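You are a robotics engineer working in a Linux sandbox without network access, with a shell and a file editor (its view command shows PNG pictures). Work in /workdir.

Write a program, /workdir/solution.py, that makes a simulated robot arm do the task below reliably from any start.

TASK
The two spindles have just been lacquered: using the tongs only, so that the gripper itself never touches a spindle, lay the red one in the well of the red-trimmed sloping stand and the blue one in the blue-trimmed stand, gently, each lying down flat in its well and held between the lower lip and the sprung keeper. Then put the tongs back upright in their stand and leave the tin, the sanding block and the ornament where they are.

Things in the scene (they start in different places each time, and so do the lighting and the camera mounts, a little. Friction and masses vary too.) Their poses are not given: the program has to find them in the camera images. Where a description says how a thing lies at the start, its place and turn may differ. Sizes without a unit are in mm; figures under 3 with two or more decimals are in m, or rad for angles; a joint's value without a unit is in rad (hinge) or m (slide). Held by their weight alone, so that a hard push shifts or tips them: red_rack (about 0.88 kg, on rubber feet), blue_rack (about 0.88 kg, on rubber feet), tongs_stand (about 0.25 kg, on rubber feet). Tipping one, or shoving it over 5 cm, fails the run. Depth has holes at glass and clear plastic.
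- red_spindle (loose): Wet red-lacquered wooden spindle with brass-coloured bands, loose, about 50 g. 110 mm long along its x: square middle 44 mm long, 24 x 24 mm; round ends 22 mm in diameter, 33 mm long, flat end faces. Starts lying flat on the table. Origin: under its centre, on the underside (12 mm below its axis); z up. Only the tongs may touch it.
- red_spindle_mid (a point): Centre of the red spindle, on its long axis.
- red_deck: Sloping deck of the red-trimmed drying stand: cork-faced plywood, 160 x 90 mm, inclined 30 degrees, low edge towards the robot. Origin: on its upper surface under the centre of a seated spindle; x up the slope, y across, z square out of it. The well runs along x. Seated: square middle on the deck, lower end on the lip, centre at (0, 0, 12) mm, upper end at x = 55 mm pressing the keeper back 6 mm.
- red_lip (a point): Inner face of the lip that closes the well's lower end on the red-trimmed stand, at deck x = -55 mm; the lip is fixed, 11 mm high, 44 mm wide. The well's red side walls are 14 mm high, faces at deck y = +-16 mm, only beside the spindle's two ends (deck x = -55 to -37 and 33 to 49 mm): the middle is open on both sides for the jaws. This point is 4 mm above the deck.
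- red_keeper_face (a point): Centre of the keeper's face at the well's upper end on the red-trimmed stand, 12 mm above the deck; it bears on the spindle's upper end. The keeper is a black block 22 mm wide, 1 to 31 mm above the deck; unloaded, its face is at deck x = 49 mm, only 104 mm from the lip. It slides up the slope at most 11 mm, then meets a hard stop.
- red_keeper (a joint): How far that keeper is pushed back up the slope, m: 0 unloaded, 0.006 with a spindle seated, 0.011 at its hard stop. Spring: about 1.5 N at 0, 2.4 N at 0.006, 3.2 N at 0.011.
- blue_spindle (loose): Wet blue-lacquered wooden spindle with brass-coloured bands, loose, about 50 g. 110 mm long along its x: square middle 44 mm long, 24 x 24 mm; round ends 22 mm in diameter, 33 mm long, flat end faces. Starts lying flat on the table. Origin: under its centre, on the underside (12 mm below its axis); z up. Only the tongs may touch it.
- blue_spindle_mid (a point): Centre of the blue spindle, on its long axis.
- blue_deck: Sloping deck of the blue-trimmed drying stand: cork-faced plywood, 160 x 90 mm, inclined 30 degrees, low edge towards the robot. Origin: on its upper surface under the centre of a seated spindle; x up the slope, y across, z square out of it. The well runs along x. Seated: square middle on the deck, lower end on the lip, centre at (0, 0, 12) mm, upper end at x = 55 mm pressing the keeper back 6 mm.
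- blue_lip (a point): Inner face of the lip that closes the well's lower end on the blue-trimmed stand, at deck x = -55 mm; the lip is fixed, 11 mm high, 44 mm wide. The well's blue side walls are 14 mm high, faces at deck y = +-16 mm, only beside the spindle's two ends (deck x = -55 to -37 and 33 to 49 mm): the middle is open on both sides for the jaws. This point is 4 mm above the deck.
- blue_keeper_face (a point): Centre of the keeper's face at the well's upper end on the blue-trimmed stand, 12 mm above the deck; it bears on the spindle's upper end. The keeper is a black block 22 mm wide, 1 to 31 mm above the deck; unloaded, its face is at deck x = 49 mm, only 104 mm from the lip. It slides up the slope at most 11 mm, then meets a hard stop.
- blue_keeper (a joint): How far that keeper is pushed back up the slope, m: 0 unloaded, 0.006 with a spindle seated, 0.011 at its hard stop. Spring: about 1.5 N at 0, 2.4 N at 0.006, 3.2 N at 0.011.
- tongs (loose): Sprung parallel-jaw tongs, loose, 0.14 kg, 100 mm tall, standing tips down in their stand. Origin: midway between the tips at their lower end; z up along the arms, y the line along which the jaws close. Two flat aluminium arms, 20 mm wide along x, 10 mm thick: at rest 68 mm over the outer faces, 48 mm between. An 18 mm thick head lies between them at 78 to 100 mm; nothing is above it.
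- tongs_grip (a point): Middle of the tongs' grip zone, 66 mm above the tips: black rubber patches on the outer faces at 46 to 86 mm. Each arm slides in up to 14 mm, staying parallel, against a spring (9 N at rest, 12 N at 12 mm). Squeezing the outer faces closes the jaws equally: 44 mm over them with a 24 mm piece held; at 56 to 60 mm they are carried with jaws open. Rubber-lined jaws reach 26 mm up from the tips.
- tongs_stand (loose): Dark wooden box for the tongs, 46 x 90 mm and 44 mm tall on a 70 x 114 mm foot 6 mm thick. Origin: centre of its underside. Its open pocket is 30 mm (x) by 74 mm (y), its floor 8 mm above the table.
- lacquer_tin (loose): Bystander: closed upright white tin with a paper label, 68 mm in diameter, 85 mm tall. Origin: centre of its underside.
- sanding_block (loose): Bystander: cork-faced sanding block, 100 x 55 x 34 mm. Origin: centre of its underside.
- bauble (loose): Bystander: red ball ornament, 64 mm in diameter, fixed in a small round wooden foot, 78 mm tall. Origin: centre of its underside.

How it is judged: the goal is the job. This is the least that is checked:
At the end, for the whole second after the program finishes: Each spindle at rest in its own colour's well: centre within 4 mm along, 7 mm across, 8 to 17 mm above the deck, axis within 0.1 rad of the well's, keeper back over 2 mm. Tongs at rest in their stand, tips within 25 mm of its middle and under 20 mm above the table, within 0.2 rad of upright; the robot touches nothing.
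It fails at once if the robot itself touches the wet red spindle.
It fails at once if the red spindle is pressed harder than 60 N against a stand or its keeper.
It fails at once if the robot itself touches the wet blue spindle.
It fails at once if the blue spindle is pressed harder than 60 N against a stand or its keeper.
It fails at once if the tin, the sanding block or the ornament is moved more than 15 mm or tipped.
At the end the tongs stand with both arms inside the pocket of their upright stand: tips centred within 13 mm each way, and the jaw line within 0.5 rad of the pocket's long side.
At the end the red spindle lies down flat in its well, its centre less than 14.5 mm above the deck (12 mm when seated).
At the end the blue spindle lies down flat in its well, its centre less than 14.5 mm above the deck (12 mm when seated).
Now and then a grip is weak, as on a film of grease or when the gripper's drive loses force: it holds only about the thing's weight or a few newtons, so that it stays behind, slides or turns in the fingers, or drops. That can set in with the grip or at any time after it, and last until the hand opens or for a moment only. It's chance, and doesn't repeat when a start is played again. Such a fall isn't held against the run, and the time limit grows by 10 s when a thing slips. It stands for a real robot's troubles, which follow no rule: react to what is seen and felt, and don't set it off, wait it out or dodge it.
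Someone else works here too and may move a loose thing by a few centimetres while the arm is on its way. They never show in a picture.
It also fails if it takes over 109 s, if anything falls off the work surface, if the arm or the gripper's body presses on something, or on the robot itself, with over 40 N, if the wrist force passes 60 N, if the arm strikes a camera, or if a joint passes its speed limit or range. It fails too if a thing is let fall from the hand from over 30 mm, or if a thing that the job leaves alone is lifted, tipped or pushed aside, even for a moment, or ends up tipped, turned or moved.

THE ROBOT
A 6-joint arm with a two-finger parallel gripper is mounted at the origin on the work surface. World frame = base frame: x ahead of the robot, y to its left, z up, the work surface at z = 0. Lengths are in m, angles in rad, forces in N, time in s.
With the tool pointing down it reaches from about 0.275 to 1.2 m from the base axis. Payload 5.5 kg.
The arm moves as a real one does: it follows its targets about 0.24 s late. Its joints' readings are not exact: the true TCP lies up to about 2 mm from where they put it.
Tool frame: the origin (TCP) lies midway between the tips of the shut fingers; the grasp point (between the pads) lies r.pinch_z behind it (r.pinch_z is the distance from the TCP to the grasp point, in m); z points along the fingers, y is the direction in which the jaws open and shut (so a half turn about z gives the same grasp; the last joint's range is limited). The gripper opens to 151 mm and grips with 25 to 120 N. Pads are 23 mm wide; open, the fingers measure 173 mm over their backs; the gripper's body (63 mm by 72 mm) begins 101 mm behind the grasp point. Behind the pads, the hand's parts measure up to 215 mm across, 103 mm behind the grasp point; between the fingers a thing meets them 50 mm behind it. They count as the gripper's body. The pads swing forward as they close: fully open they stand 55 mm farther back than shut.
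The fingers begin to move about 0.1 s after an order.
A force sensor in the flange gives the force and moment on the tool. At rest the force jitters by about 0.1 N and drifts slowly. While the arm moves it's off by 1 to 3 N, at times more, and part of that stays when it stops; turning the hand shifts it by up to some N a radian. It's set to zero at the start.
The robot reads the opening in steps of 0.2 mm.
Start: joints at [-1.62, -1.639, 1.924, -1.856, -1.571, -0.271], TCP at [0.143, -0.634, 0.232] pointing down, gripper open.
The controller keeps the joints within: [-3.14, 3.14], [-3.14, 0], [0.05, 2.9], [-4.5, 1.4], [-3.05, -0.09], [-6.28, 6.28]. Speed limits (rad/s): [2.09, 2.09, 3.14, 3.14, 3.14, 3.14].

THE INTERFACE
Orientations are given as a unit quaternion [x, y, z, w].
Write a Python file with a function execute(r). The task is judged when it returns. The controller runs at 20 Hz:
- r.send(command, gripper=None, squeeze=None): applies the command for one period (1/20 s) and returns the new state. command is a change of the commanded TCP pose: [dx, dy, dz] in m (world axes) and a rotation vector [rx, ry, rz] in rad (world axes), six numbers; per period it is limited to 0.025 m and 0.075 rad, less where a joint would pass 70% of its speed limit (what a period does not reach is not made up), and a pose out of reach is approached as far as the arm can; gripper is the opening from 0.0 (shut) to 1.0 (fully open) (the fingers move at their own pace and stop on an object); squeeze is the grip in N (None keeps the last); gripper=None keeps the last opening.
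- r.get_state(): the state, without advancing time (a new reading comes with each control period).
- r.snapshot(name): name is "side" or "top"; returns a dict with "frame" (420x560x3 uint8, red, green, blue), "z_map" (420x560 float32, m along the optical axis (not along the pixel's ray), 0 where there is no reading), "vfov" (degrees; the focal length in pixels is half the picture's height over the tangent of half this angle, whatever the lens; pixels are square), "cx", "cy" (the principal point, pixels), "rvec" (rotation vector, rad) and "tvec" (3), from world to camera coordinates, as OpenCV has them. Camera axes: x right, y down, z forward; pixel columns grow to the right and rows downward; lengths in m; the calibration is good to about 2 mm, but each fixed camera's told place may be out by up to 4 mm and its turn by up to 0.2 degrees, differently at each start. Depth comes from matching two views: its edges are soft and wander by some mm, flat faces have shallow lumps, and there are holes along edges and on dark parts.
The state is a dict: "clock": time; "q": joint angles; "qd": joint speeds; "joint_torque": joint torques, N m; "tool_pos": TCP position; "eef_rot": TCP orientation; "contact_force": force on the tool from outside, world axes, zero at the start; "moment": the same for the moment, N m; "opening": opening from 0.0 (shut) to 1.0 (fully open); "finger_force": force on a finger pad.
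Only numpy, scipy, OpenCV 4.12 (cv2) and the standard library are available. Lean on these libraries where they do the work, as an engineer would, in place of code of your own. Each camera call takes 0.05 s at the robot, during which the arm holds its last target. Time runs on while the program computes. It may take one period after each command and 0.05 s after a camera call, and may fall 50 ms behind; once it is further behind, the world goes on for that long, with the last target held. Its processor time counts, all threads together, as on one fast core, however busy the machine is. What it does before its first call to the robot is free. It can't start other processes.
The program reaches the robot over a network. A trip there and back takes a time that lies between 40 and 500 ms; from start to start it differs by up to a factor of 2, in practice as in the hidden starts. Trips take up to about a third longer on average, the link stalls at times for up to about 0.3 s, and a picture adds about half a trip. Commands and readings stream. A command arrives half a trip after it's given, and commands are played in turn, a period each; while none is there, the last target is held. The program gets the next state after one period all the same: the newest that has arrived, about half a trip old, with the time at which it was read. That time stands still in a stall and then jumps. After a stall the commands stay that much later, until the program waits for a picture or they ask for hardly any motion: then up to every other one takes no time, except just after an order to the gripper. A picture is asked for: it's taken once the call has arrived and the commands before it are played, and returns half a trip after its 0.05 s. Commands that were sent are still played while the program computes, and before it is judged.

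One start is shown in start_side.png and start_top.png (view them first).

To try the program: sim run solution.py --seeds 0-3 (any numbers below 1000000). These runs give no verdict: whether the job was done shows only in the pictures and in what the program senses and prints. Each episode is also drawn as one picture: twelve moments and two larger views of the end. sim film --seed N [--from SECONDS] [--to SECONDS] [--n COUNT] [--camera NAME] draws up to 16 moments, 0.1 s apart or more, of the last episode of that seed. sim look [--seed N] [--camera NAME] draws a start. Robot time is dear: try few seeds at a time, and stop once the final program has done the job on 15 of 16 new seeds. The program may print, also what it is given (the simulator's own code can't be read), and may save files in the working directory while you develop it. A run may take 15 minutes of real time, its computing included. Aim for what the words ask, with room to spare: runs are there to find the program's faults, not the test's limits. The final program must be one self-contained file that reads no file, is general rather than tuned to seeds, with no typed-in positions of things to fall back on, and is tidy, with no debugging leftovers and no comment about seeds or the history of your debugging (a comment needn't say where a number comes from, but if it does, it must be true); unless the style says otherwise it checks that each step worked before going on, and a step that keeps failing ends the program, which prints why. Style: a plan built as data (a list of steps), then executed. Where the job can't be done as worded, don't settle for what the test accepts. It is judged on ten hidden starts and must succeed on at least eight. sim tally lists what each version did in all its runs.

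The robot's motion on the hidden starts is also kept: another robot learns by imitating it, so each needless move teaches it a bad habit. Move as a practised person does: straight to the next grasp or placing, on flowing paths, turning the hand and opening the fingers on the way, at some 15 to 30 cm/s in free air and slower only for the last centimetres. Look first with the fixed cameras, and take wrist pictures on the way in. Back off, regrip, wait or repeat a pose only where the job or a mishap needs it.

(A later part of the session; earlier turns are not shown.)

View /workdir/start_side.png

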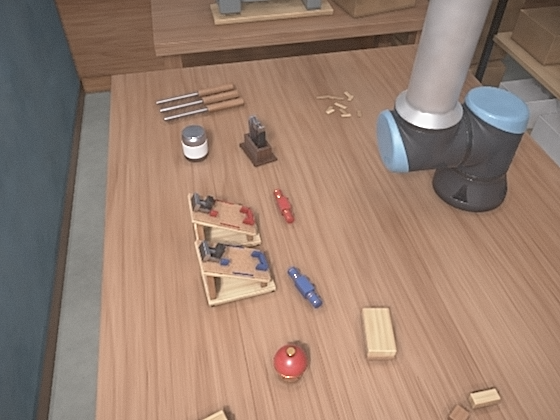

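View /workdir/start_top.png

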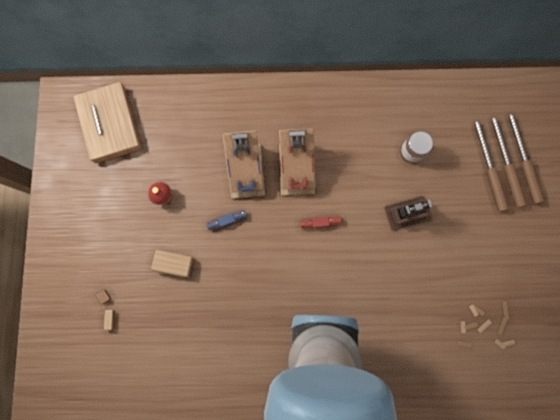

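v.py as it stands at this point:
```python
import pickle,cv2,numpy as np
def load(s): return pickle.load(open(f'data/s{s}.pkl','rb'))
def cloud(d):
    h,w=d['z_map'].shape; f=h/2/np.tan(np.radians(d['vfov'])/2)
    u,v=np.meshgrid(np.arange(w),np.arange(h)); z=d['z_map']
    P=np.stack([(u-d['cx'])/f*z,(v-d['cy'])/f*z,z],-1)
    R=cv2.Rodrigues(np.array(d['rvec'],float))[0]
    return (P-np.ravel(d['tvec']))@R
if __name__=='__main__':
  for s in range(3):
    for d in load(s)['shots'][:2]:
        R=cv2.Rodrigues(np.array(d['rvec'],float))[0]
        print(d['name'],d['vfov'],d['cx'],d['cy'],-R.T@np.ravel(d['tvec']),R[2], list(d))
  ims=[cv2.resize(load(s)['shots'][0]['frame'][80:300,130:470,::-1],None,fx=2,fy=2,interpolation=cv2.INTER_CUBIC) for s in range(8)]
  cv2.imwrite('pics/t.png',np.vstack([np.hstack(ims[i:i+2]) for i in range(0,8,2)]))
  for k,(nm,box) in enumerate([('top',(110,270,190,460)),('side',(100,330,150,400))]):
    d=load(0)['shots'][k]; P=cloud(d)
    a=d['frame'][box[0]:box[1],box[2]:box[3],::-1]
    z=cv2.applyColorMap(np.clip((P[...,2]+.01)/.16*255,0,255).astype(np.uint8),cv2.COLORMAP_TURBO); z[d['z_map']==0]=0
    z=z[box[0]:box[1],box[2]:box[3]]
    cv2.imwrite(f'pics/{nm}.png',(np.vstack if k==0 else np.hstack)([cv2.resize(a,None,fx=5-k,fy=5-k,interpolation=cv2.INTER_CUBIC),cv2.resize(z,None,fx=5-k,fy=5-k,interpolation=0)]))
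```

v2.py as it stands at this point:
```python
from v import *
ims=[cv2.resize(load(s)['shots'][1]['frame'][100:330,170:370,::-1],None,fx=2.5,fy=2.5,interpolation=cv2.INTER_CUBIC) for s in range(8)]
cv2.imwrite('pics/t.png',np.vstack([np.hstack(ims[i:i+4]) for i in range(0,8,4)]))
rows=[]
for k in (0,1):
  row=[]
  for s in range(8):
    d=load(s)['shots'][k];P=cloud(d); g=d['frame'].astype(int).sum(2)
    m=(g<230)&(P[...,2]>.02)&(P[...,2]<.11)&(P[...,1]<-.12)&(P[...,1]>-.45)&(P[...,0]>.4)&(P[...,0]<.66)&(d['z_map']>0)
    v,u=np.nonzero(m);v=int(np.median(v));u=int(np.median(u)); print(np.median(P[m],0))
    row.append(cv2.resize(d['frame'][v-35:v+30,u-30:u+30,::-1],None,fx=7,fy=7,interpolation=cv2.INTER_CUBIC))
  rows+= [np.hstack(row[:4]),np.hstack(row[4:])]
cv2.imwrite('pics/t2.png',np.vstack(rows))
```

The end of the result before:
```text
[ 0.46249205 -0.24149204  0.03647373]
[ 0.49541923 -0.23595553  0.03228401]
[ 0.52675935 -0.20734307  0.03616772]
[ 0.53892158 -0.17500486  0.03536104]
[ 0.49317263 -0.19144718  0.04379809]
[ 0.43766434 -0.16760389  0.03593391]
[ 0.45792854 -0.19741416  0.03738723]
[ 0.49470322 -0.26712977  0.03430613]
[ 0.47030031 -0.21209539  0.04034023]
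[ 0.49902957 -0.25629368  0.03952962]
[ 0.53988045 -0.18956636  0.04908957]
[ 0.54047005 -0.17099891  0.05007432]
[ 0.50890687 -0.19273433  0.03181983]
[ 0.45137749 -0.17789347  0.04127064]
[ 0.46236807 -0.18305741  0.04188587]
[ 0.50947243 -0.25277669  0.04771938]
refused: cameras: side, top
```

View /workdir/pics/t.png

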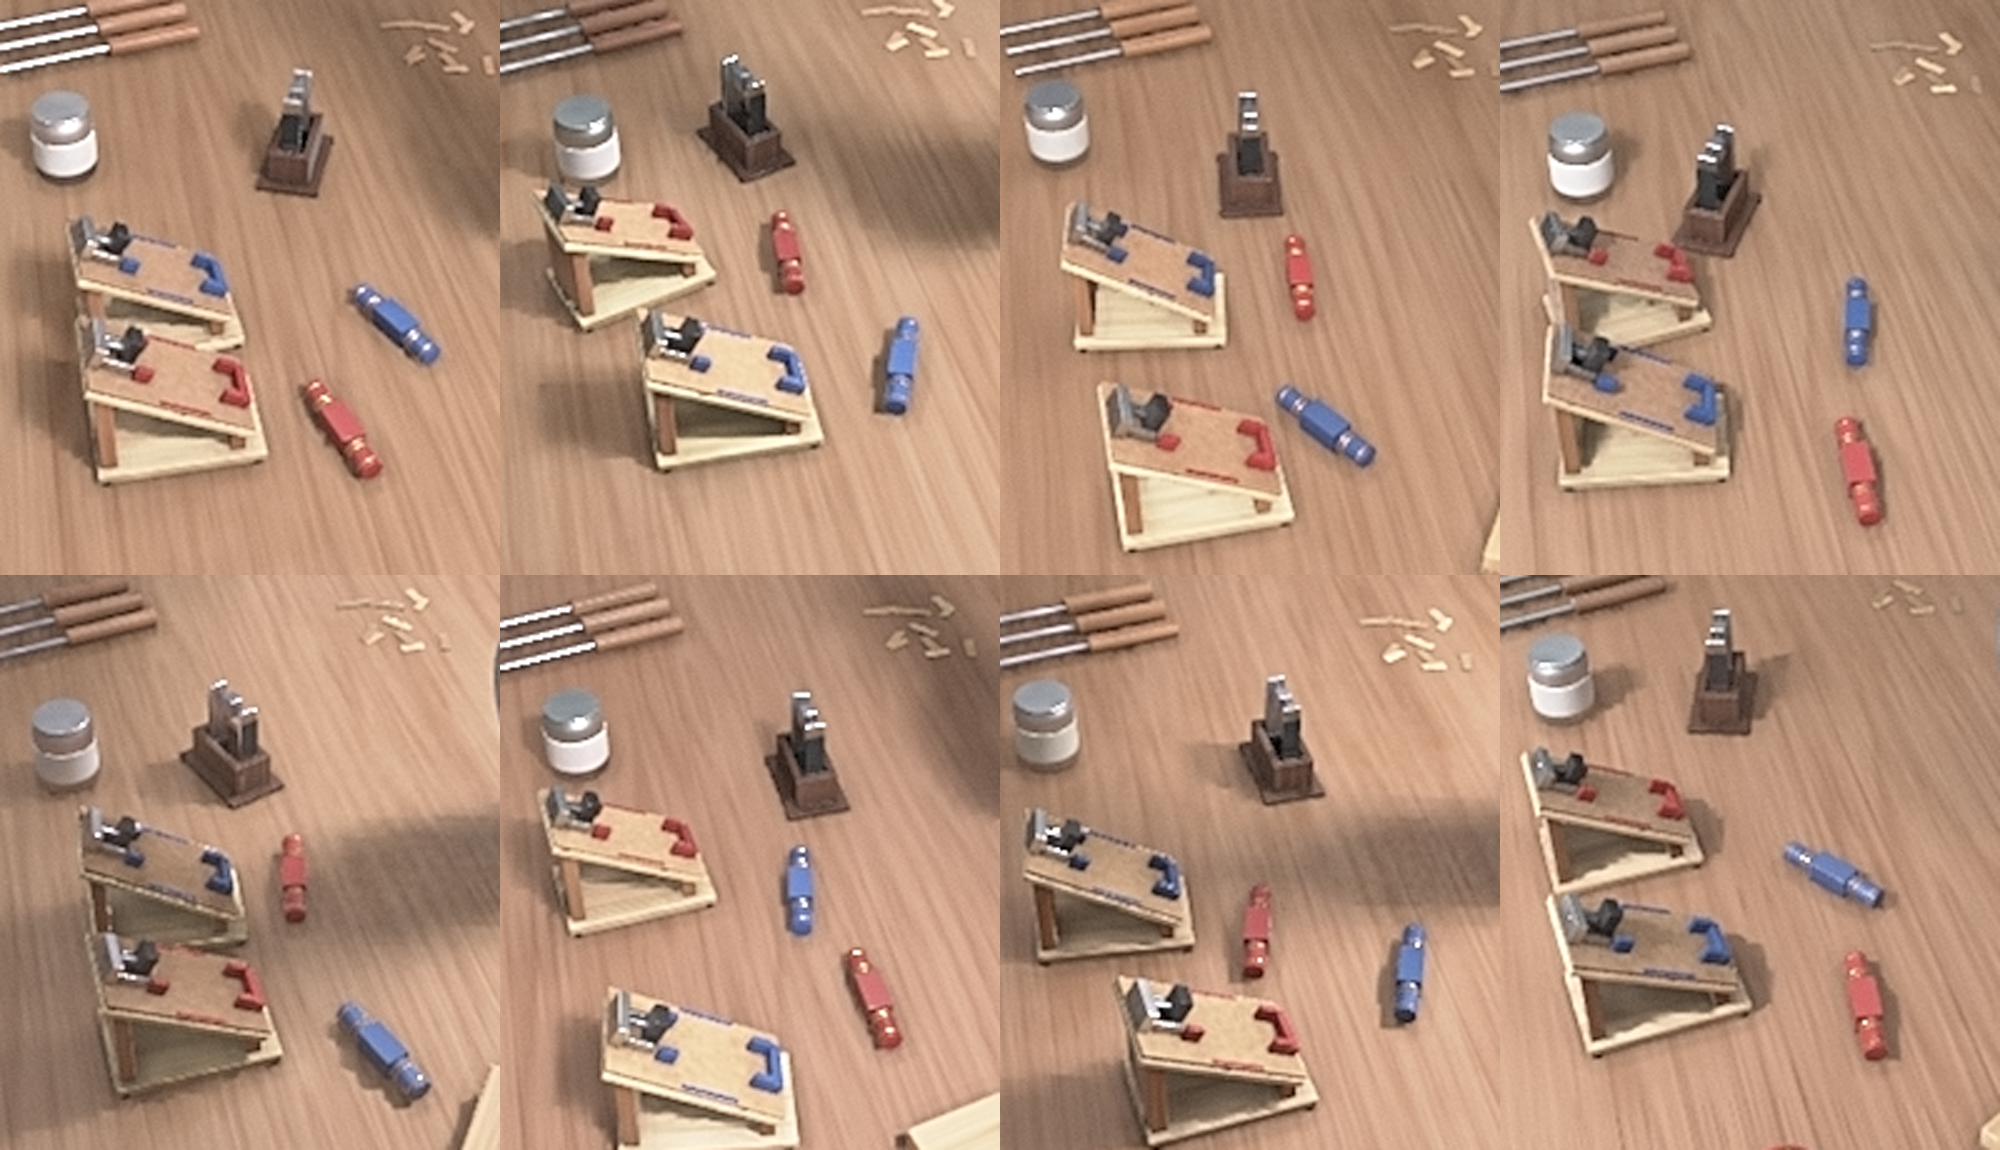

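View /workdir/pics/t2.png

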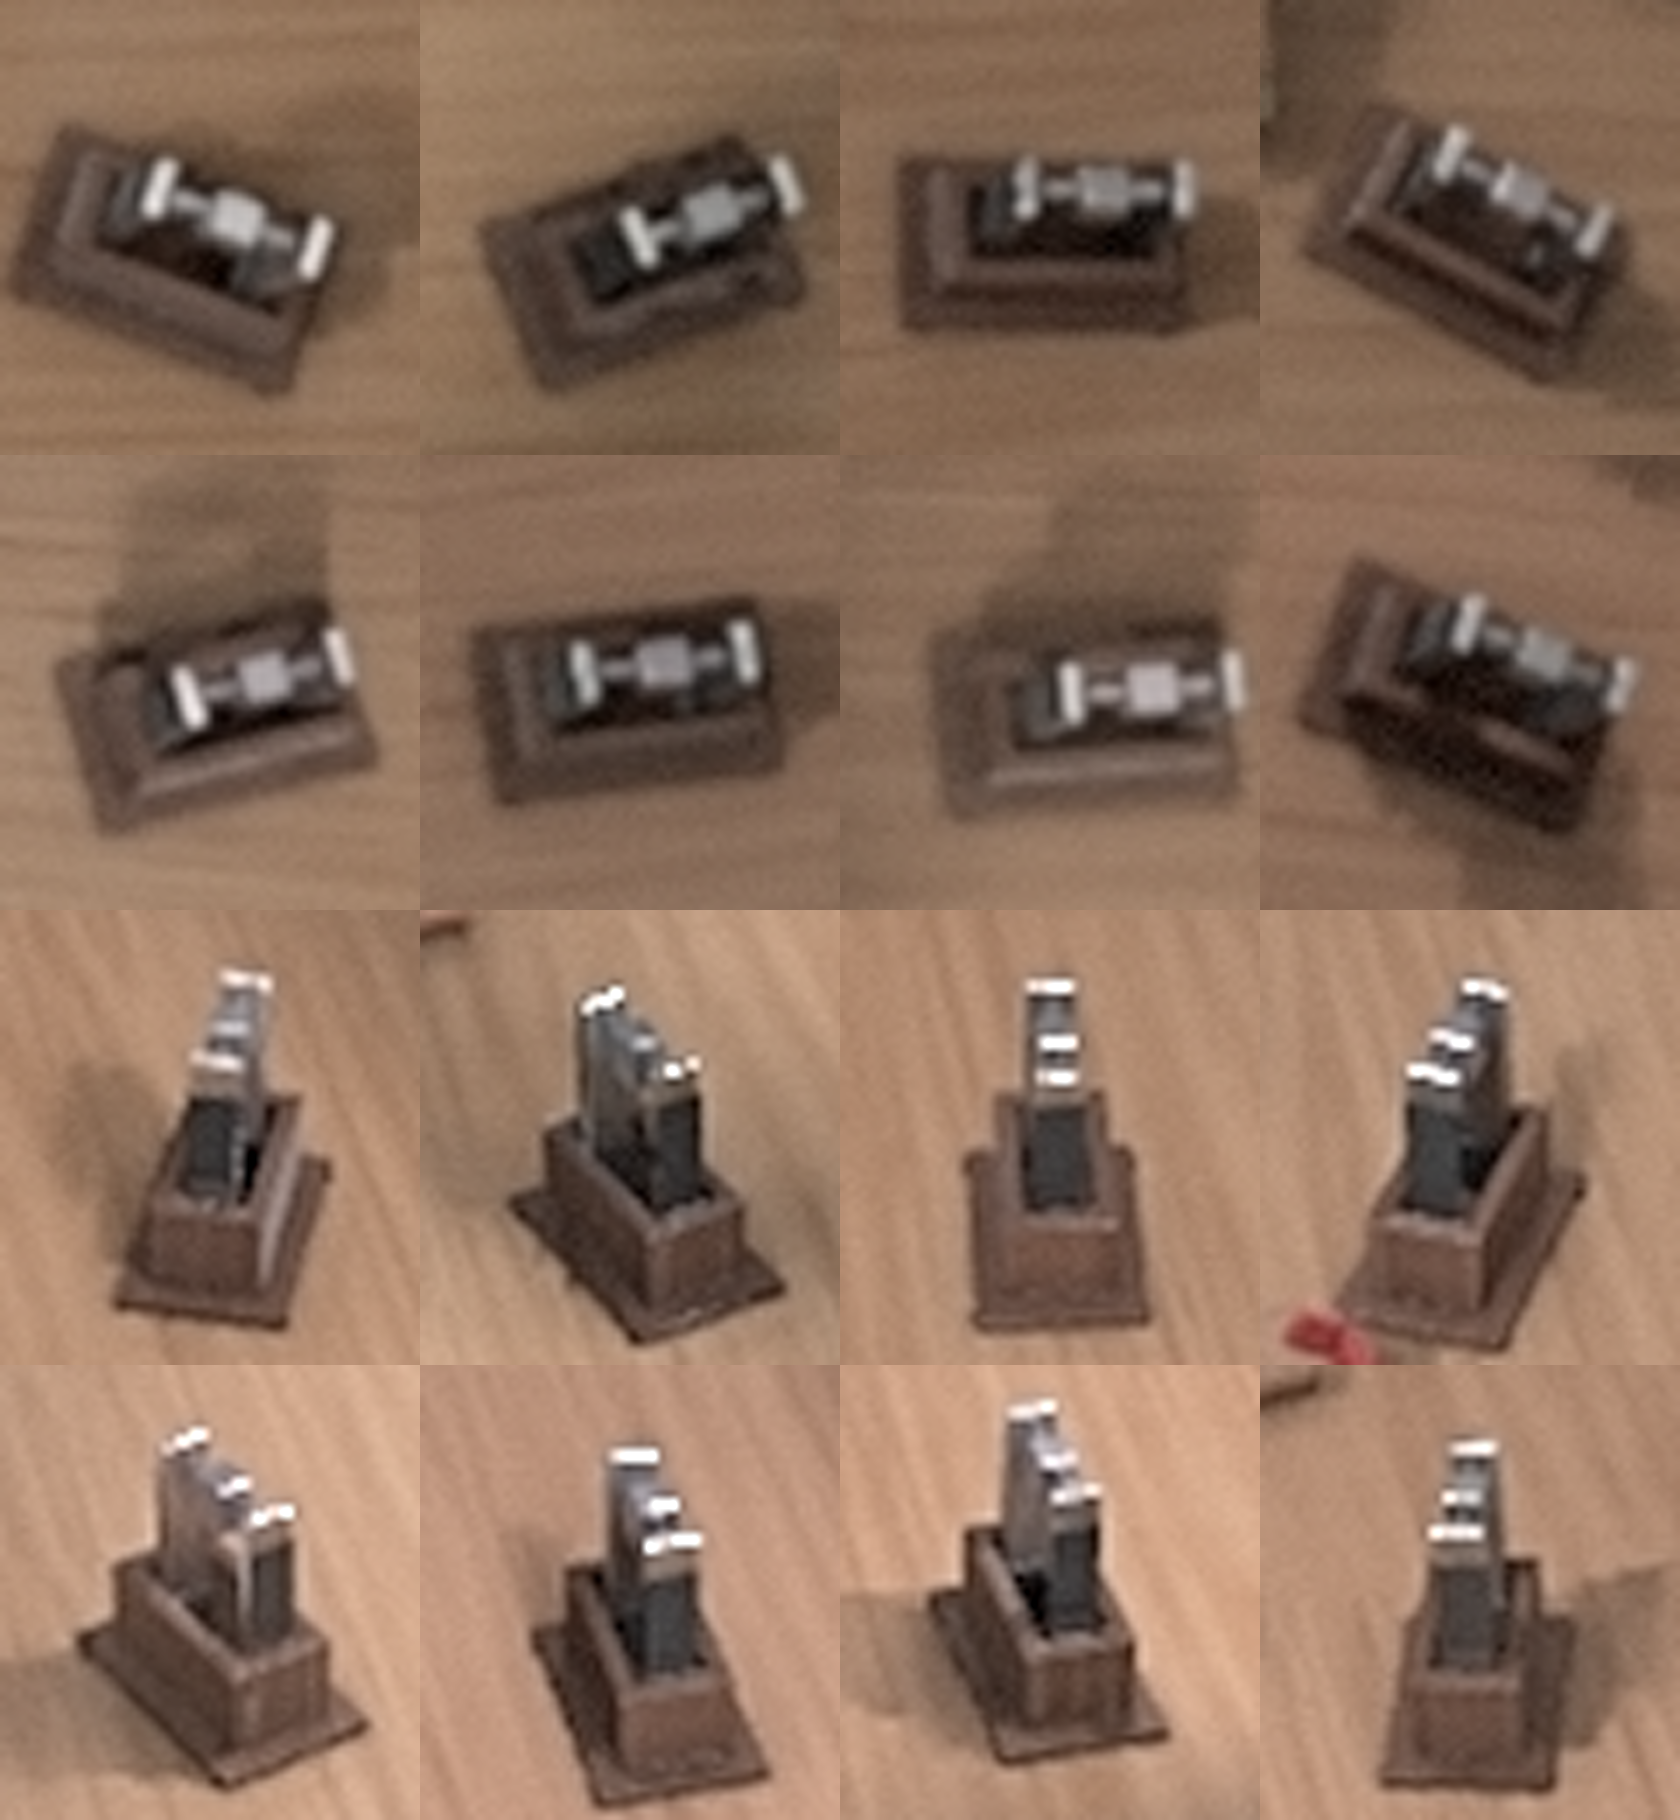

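```bash
cd /workdir; cat > vis.py <<'E'
import cv2
import numpy as np
from scipy.spatial.transform import Rotation

cv2.setNumThreads(1)
MM = 1e-3

# ---------------------------------------------------------------- poses

def pose(xyz=(0, 0, 0), yaw=0.0, pitch=0.0, roll=0.0):
    """4x4 transform: roll about x, then pitch about y, then yaw about z, then shift."""
    T = np.eye(4)
    T[:3, :3] = Rotation.from_euler("xyz", [roll, pitch, yaw]).as_matrix()
    T[:3, 3] = xyz
    return T


def shift(x=0.0, y=0.0, z=0.0):
    T = np.eye(4)
    T[:3, 3] = x, y, z
    return T


def heading(T):
    return np.arctan2(T[1, 0], T[0, 0])

inv = np.linalg.inv

# ---------------------------------------------------------------- shapes

COLOURS = {"red": (180, 70, 70), "blue": (75, 100, 160), "cork": (185, 145, 110), "ply": (215, 195, 155),
           "black": (55, 52, 50), "metal": (150, 145, 140), "shine": (215, 210, 205), "walnut": (100, 72, 60),
           "hole": (45, 35, 30), "brass": (200, 150, 120)}


class Solid:
    """Convex prism along x over a (y, z) outline, sizes in mm. Faces of one tag that look the same way share a colour."""

    def __init__(self, x, outline, material, tag=""):
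        n = len(outline)
        self.verts = np.array([(e, y, z) for e in x for y, z in outline], float) * MM
        self.faces = [np.arange(n), np.arange(n, 2 * n)]
        self.faces += [np.array([i, (i + 1) % n, (i + 1) % n + n, i + n]) for i in range(n)]
        self.centre = self.verts.mean(0)
        self.mids = np.array([self.verts[f].mean(0) for f in self.faces])
        self.normals = self.mids - self.centre
        self.keys = [(material, tag, n, i) for i in range(n + 2)]


def box(x, y, z, material, tag=""):
    return Solid(x, [(y[0], z[0]), (y[1], z[0]), (y[1], z[1]), (y[0], z[1])], material, tag)


def rod(x, radius, material, tag=""):
    turn = np.arange(12) * np.pi / 6
    return Solid(x, radius * 1.02 * np.c_[np.cos(turn), np.sin(turn)], material, tag)


def mirrored(span):
    return [span, (-span[1], -span[0])]


def spindle_shape(colour):
    return [[box((-22, 22), (-12, 12), (-12, 12), colour, "spindle")]
            + [rod(x, 11, colour, "spindle") for x in mirrored((22, 55))]]


G = dict(x0=-70., x1=90., th=8., lip=6., sy=41., sw=2., sx0=-25., sx1=25., sh=1., kx=61., bx=80., bw=20., bh=25., rw=15., rh=8., bt=8.)
def rack_shape(colour, G=G):
    deck = [box((G['x0'], G['x1']), (-45, 45), (-G['th'], -0.1), "ply"), ]
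    cork = [box((G['x0'], G['x1']), (-45, 45), (-0.1, 0), "cork")]
    strips = [box((G['sx0'], G['sx1']), y, (0, G['sh']), colour, "strip") for y in mirrored((G['sy']-G['sw'], G['sy']+G['sw']))]
    parts = [box((-55-G['lip'], -55), (-22, 22), (0, 11), colour), box((49, G['kx']), (-11, 11), (1, 31), "black"),
             box((G['bx'], G['bx']+G['bt']), (-G['bw'], G['bw']), (0, G['bh']), "metal")]
    parts += [box(x, y, (0, 14), colour) for x in ((-55, -37), (33, 49)) for y in mirrored((16, 22))]
    parts += [box((49, G['bx']), y, (0, G['rh']), "metal", "rail") for y in mirrored((G['rw']-3, G['rw']+3))]
    return [deck, cork, strips, parts]


STAND = [[box((-35, 35), (-57, 57), (0, 6), "walnut", "foot")], [box((-23, 23), (-45, 45), (6, 44), "walnut")],
         [box((-15, 15), (-37, 37), (44, 44.1), "hole")]]


def tongs_shape(width=68, lowest=0):
    half = width / 2
    solids = [box((-9, 9), (-8, 8), (78, 100), "metal", "head")]
    solids += [box((-3, 3), y, (84, 96), "metal", "rod") for y in mirrored((8, half - 10))]
    for y in mirrored((half - 10, half - 2)):
        solids += [box((-10, 10), y, (lowest, 100), "metal")]
    for y in mirrored((half - 2, half)):
        solids += [box((-10, 10), y, (46, 86), "black", "patch")]
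    return [solids]

# ---------------------------------------------------------------- pictures

class View:
    """One picture with its camera."""

    def __init__(self, shot):
        self.image = shot["frame"].astype(np.float32)
        self.depth = shot["z_map"]
        self.focal = self.depth.shape[0] / 2 / np.tan(np.radians(shot["vfov"]) / 2)
        self.principal = np.array([shot["cx"], shot["cy"]])
        self.from_world = np.eye(4)
        self.from_world[:3, :3] = cv2.Rodrigues(np.asarray(shot["rvec"], float))[0]
        self.from_world[:3, 3] = np.ravel(shot["tvec"])
        self.eye = inv(self.from_world)[:3, 3]

    def project(self, points, T=np.eye(4)):
        M = self.from_world @ T
        p = points @ M[:3, :3].T + M[:3, 3]
        return p[..., :2] / p[..., 2:] * self.focal + self.principal

    def rays(self, uv):
        xy = (np.asarray(uv) - self.principal) / self.focal
        return np.concatenate([xy, np.ones_like(xy[..., :1])], -1) @ self.from_world[:3, :3]

    def at_height(self, uv, z):
        rays = self.rays(uv)
        return self.eye + rays * ((z - self.eye[2]) / rays[..., 2:])

    def cloud(self):
        rows, cols = self.depth.shape
        points = self.eye + self.rays(np.dstack(np.meshgrid(np.arange(cols), np.arange(rows)))) * self.depth[..., None]
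        points[self.depth <= 0] = np.nan
        return points


FINE = 4
BLUR = 0.8

class Canvas:
    """A window of a view, in which scenes (lists of (shape, pose), far to near) are drawn and compared with it."""

    def __init__(self, view, scene, margin):
        uv = np.vstack([view.project(s.verts, T) for shape, T in scene for layer in shape for s in layer])
        self.lo = np.maximum(uv.min(0) - margin, 0).astype(int)
        self.hi = np.minimum(uv.max(0) + margin, view.depth.shape[::-1]).astype(int)
        self.view = view
        self.image = view.image[self.lo[1]:self.hi[1], self.lo[0]:self.hi[0]]
        self.rows, self.cols = self.image.shape[:2]
        self.ids = {}
        v, u = np.mgrid[:self.rows * FINE, :self.cols * FINE] // FINE
        self.pixel = v * self.cols + u

    def labels(self, scene):
        out = np.zeros((self.rows * FINE, self.cols * FINE), np.uint8)
        for shape, T in scene:
            eye = T[:3, :3].T @ (self.view.eye - T[:3, 3])
            for layer in shape:
                for s in sorted(layer, key=lambda s: -np.sum((s.centre - eye) ** 2)):
                    uv = (((self.view.project(s.verts, T) - self.lo + 0.5) * FINE - 0.5) * 16).round().astype(np.int32)
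                    for i in np.flatnonzero(((eye - s.mids) * s.normals).sum(1) > 0):
                        label = self.ids.setdefault(s.keys[i], len(self.ids) + 1)
                        cv2.fillConvexPoly(out, uv[s.faces[i]], label, cv2.LINE_8, 4)
        return out

    def cover(self, labels):
        n = len(self.ids) + 1
        share = np.bincount((self.pixel * n + labels).ravel(), minlength=self.rows * self.cols * n)
        return cv2.GaussianBlur(share.reshape(self.rows, self.cols, n).astype(np.float32) / FINE ** 2, (5, 5), BLUR)

    def paint(self, labels, colours, backdrop):
        table = np.zeros((256, 1, 4), np.uint8)
        table[0, 0, 3] = 255
        table[1:len(self.ids) + 1, 0, :3] = [np.clip(colours.get(k, COLOURS[k[0]]), 0, 255) for k in self.ids]
        fine = cv2.LUT(cv2.merge([labels] * 4), table)
        out = cv2.resize(fine, (self.cols, self.rows), interpolation=cv2.INTER_AREA).astype(np.float32)
        out = cv2.GaussianBlur(out, (5, 5), BLUR)
        return out[..., :3] + out[..., 3:] / 255 * backdrop, 1 - out[..., 3] / 255


def metric():
    wood = np.array([165, 125, 98.]); wood /= np.linalg.norm(wood)
    return (np.eye(3) - 0.65 * np.outer(wood, wood)).astype(np.float32)
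METRIC = metric()

def fit(view, scene_of, start, steps, spread=None, rounds=6, debug=None):
    """Gauss-Newton fit of scene_of(p) to the picture; the faces' colours and the backdrop are estimated alongside."""
    p, steps = np.array(start, float), np.asarray(steps, float)
    canvas = Canvas(view, scene_of(p), 8)
    image = canvas.image
    weight = np.ones(image.shape[:2], np.float32)
    for it in range(rounds):
        cover = canvas.cover(canvas.labels(scene_of(p)))
        clear = (cover[..., 0] > 0.97).astype(np.float32) + 1e-4
        backdrop = cv2.GaussianBlur(image * clear[..., None], (0, 0), 2) / cv2.GaussianBlur(clear, (0, 0), 2)[..., None]
        near = cover[..., 0] < 0.995
        A, w = cover[near][:, 1:], weight[near][:, None]
        nominal = np.array([COLOURS[k[0]] for k in canvas.ids], np.float32)
        rest = image[near] - cover[near][:, :1] * backdrop[near] - A @ nominal
        found = nominal + np.linalg.solve(A.T @ (A * w) + 0.3 * np.eye(A.shape[1]), A.T @ (rest * w))
        found = np.clip(found, 0, 255)
        colours = dict(zip(canvas.ids, found))
        error = (rest - A @ (found - nominal)) @ METRIC
        size = np.linalg.norm(error, axis=1)
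        weight[near] = w = 1 / (1 + (size / 14) ** 2)
        J = np.stack([(canvas.paint(canvas.labels(scene_of(p + d)), colours, backdrop)[0]
                       - canvas.paint(canvas.labels(scene_of(p - d)), colours, backdrop)[0])[near] @ METRIC / 2
                      for d in np.diag(steps)], -1).reshape(-1, len(p))
        w3 = np.repeat(w, 3)
        free = np.linalg.solve(A.T @ (A * w[:, None]) + 0.3 * np.eye(A.shape[1]), (A * w[:, None]).T @ J.reshape(len(A), -1))
        J = J - (A @ free).reshape(J.shape)
        H, g = J.T @ (J * w3[:, None]) / 20 ** 2, J.T @ (error.ravel() * w3) / 20 ** 2
        pull = (steps / spread) ** 2 if spread is not None else np.full(len(p), 1e-3)
        move = np.linalg.solve(H + np.diag(pull), g - pull * (p - start) / steps)
        move = np.clip(1.3 * move, -3, 3)
        p += move * steps
        if np.abs(move).max() < 0.12:
            break
    if debug is not None:
        debug.append((image, canvas.paint(canvas.labels(scene_of(p)), colours, backdrop)[0], it))
    return p, float(np.mean(np.log1p((size / 14) ** 2))), colours


def blobs(mask, least):
    n, labels, stats, _ = cv2.connectedComponentsWithStats(mask.astype(np.uint8))
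    return [labels == i for i in range(1, n) if stats[i, cv2.CC_STAT_AREA] >= least]


def tinted(image, colour):
    r, g, b = cv2.split(cv2.GaussianBlur(image, (0, 0), 0.7))
    if colour == "blue":
        return b - r > 0.05 * (b + r) + 5
    return (r - g > 0.2 * (r + g)) & (g - b < 0.25 * (r - g))


def axis_of(xy):
    values, vectors = np.linalg.eigh(np.cov(xy.T))
    return np.arctan2(vectors[1, 1], vectors[0, 1]), np.sqrt(12 * values[::-1])
E
cat > t1.py <<'E'
from vis import *
from v import load
import time
SL=np.radians(30)
def sheet(items,fn,cols=4,z=5,size=(95,95)):
    out=[]
    for a,b,it in items:
        t=np.zeros((size[0],size[1]*2,3),np.uint8)
        for k,m in enumerate((a,b)):
            m=np.clip(m,0,255).astype(np.uint8)[:size[0],:size[1]]; t[:m.shape[0],k*size[1]:k*size[1]+m.shape[1]]=m
        out.append(cv2.resize(t[...,::-1],None,fx=z,fy=z,interpolation=cv2.INTER_CUBIC))
    while len(out)%cols: out.append(out[0]*0)
    cv2.imwrite(fn,np.vstack([np.hstack(out[i:i+cols]) for i in range(0,len(out),cols)]))
def racks(V):
    P=V.cloud(); ok=np.isfinite(P[...,2]); 
    res=[]
    m=cv2.erode(((P[...,2]>.055)&(P[...,2]<.17)).astype(np.uint8)|0,np.ones((1,1)))
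    m=cv2.morphologyEx(cv2.medianBlur(m,3),cv2.MORPH_OPEN,np.ones((7,7)))
    for b in blobs(m,700):
        core=cv2.erode(b.astype(np.uint8),np.ones((7,7))).astype(bool)&ok&(P[...,2]<.105)&(P[...,2]>.065)
        if core.sum()<150: continue
        Q=P[core]; c=Q.mean(0); g=np.linalg.lstsq(Q[:,:2]-c[:2],Q[:,2]-c[2],rcond=None)[0]
        sl=np.arctan(np.linalg.norm(g))
        if abs(sl-SL)>.15 : continue
        res.append((c,np.arctan2(g[1],g[0]),(tinted(V.image,'blue')&b).sum(),sl,b.sum()))
    return sorted(res,key=lambda r:r[2])
if __name__=='__main__':
  dbg=[]
  for s in range(8):
    sh=load(s)['shots']; top,side=View(sh[0]),View(sh[1])
    rs=racks(top); print(s,[(r[0].round(3),round(r[1],2),r[2],round(r[3],2),r[4]) for r in rs])
    for col,r in zip(('red','blue'),rs):
        shape=rack_shape(col); Z=.085
        c=r[0]+(Z-r[0][2])/np.tan(SL)*np.array([np.cos(r[1]),np.sin(r[1]),0])
        f=lambda p:[(shape,pose((p[0],p[1],Z),p[2],-SL))]
        t=time.time()
        p,e,_=fit(top,f,[c[0],c[1],r[1]],[.001,.001,.02],rounds=15,debug=dbg)
        q,e2,_=fit(side,f,p,[.001,.001,.02],rounds=15,debug=dbg)
        print('  ',col,(p-[c[0],c[1],r[1]]).round(4),p.round(4),(q-p).round(4),round(e,2),round(e2,2),dbg[-2][2],dbg[-1][2],round(time.time()-t,2))
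  sheet(dbg[:8],'pics/t.png',cols=2)
E
OMP_NUM_THREADS=1 python3 t1.py
```

View /workdir/pics/t.png

```text
0 [(array([0.662, 0.004, 0.085]), np.float64(0.08), np.int64(0), np.float64(0.58), np.int64(1543)), (array([0.66 , 0.139, 0.084]), np.float64(-0.01), np.int64(0), np.float64(0.49), np.int64(1592))]
   red [-0.0084 -0.0006 -0.0337] [0.6539 0.0035 0.043 ] [-0.0116  0.01    0.0199] 0.55 0.52 14 9 0.17
   blue [-0.0141 -0.0002  0.0311] [0.6468 0.1387 0.0173] [-0.0015  0.0125 -0.0104] 0.36 0.53 10 7 0.13
1 [(array([ 0.674, -0.052,  0.084]), np.float64(0.33), np.int64(0), np.float64(0.58), np.int64(1302)), (array([0.608, 0.152, 0.083]), np.float64(-0.14), np.int64(0), np.float64(0.54), np.int64(1383))]
   red [-0.011  -0.0016 -0.0785] [ 0.6646 -0.053   0.2553] [-0.0072  0.0009  0.0125] 0.52 0.63 14 7 0.16
   blue [-0.0123  0.0018  0.1282] [ 0.5987  0.1528 -0.0146] [-0.0036  0.0041 -0.0131] 0.54 0.66 14 4 0.13
2 [(array([0.659, 0.212, 0.085]), np.float64(-0.03), np.int64(0), np.float64(0.52), np.int64(1529)), (array([ 0.674, -0.019,  0.085]), np.float64(-0.14), np.int64(27), np.float64(0.48), np.int64(1638))]
   red [-0.0169 -0.002   0.0313] [0.6427 0.2103 0.0032] [0.0056 0.0167 0.023 ] 0.35 0.39 14 11 0.19
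   blue [-0.0002  0.001   0.0087] [ 0.6741 -0.0182 -0.135 ] [-0.0078  0.0171  0.0032] 0.51 0.44 3 8 0.09
3 [(array([ 0.666, -0.04 ,  0.085]), np.float64(0.15), np.int64(0), np.float64(0.48), np.int64(1713)), (array([0.667, 0.13 , 0.083]), np.float64(-0.07), np.int64(10), np.float64(0.55), np.int64(1614))]
   red [-0.0123 -0.0035  0.0159] [ 0.6541 -0.0436  0.1703] [0.0018 0.013  0.0093] 0.26 0.4 9 6 0.11
   blue [-0.0144  0.0003 -0.0374] [ 0.6565  0.1304 -0.1063] [0.0016 0.014  0.0118] 0.34 0.53 12 8 0.15
4 [(array([0.633, 0.157, 0.085]), np.float64(0.0), np.int64(0), np.float64(0.51), np.int64(1517)), (array([0.619, 0.005, 0.084]), np.float64(-0.1), np.int64(0), np.float64(0.48), np.int64(1571))]
   red [-0.0156 -0.0002  0.0304] [0.6167 0.1569 0.0305] [0.0002 0.0054 0.0224] 0.33 0.8 14 14 0.21
   blue [-0.0047 -0.0008  0.008 ] [ 0.6172  0.0039 -0.0956] [-0.0027  0.0156  0.0111] 0.42 0.51 8 7 0.11
5 [(array([ 0.664, -0.045,  0.082]), np.float64(0.06), np.int64(0), np.float64(0.58), np.int64(1671)), (array([0.639, 0.237, 0.083]), np.float64(-0.17), np.int64(0), np.float64(0.51), np.int64(1578))]
   red [-0.0027  0.0023 -0.003 ] [ 0.6657 -0.0429  0.0584] [-0.0103  0.0094  0.0211] 0.45 0.46 10 7 0.13
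   blue [-0.0138  0.0041  0.0291] [ 0.628   0.2403 -0.143 ] [0.0041 0.0109 0.0099] 0.34 0.6 11 6 0.13
6 [(array([ 0.679, -0.005,  0.085]), np.float64(-0.11), np.int64(0), np.float64(0.5), np.int64(1637)), (array([0.612, 0.206, 0.084]), np.float64(0.12), np.int64(0), np.float64(0.54), np.int64(1486))]
   red [-0.0023 -0.0021  0.0497] [ 0.6759 -0.0074 -0.0576] [-0.0071  0.011   0.0011] 0.41 0.55 7 6 0.11
   blue [-0.0064  0.0011  0.002 ] [0.608  0.2071 0.1222] [-0.0045  0.0098 -0.0162] 0.42 0.59 14 8 0.16
7 [(array([0.667, 0.143, 0.084]), np.float64(0.16), np.int64(0), np.float64(0.53), np.int64(1418)), (array([ 0.67 , -0.05 ,  0.084]), np.float64(0.13), np.int64(0), np.float64(0.57), np.int64(1389))]
   red [-0.0012 -0.0013 -0.0451] [0.6678 0.1423 0.1188] [-0.0104  0.0056 -0.0251] 0.53 0.75 14 14 0.19
   blue [-0.0019 -0.0018  0.0237] [ 0.6687 -0.0518  0.1536] [-0.0146  0.0082 -0.075 ] 0.5 0.58 9 14 0.15
```

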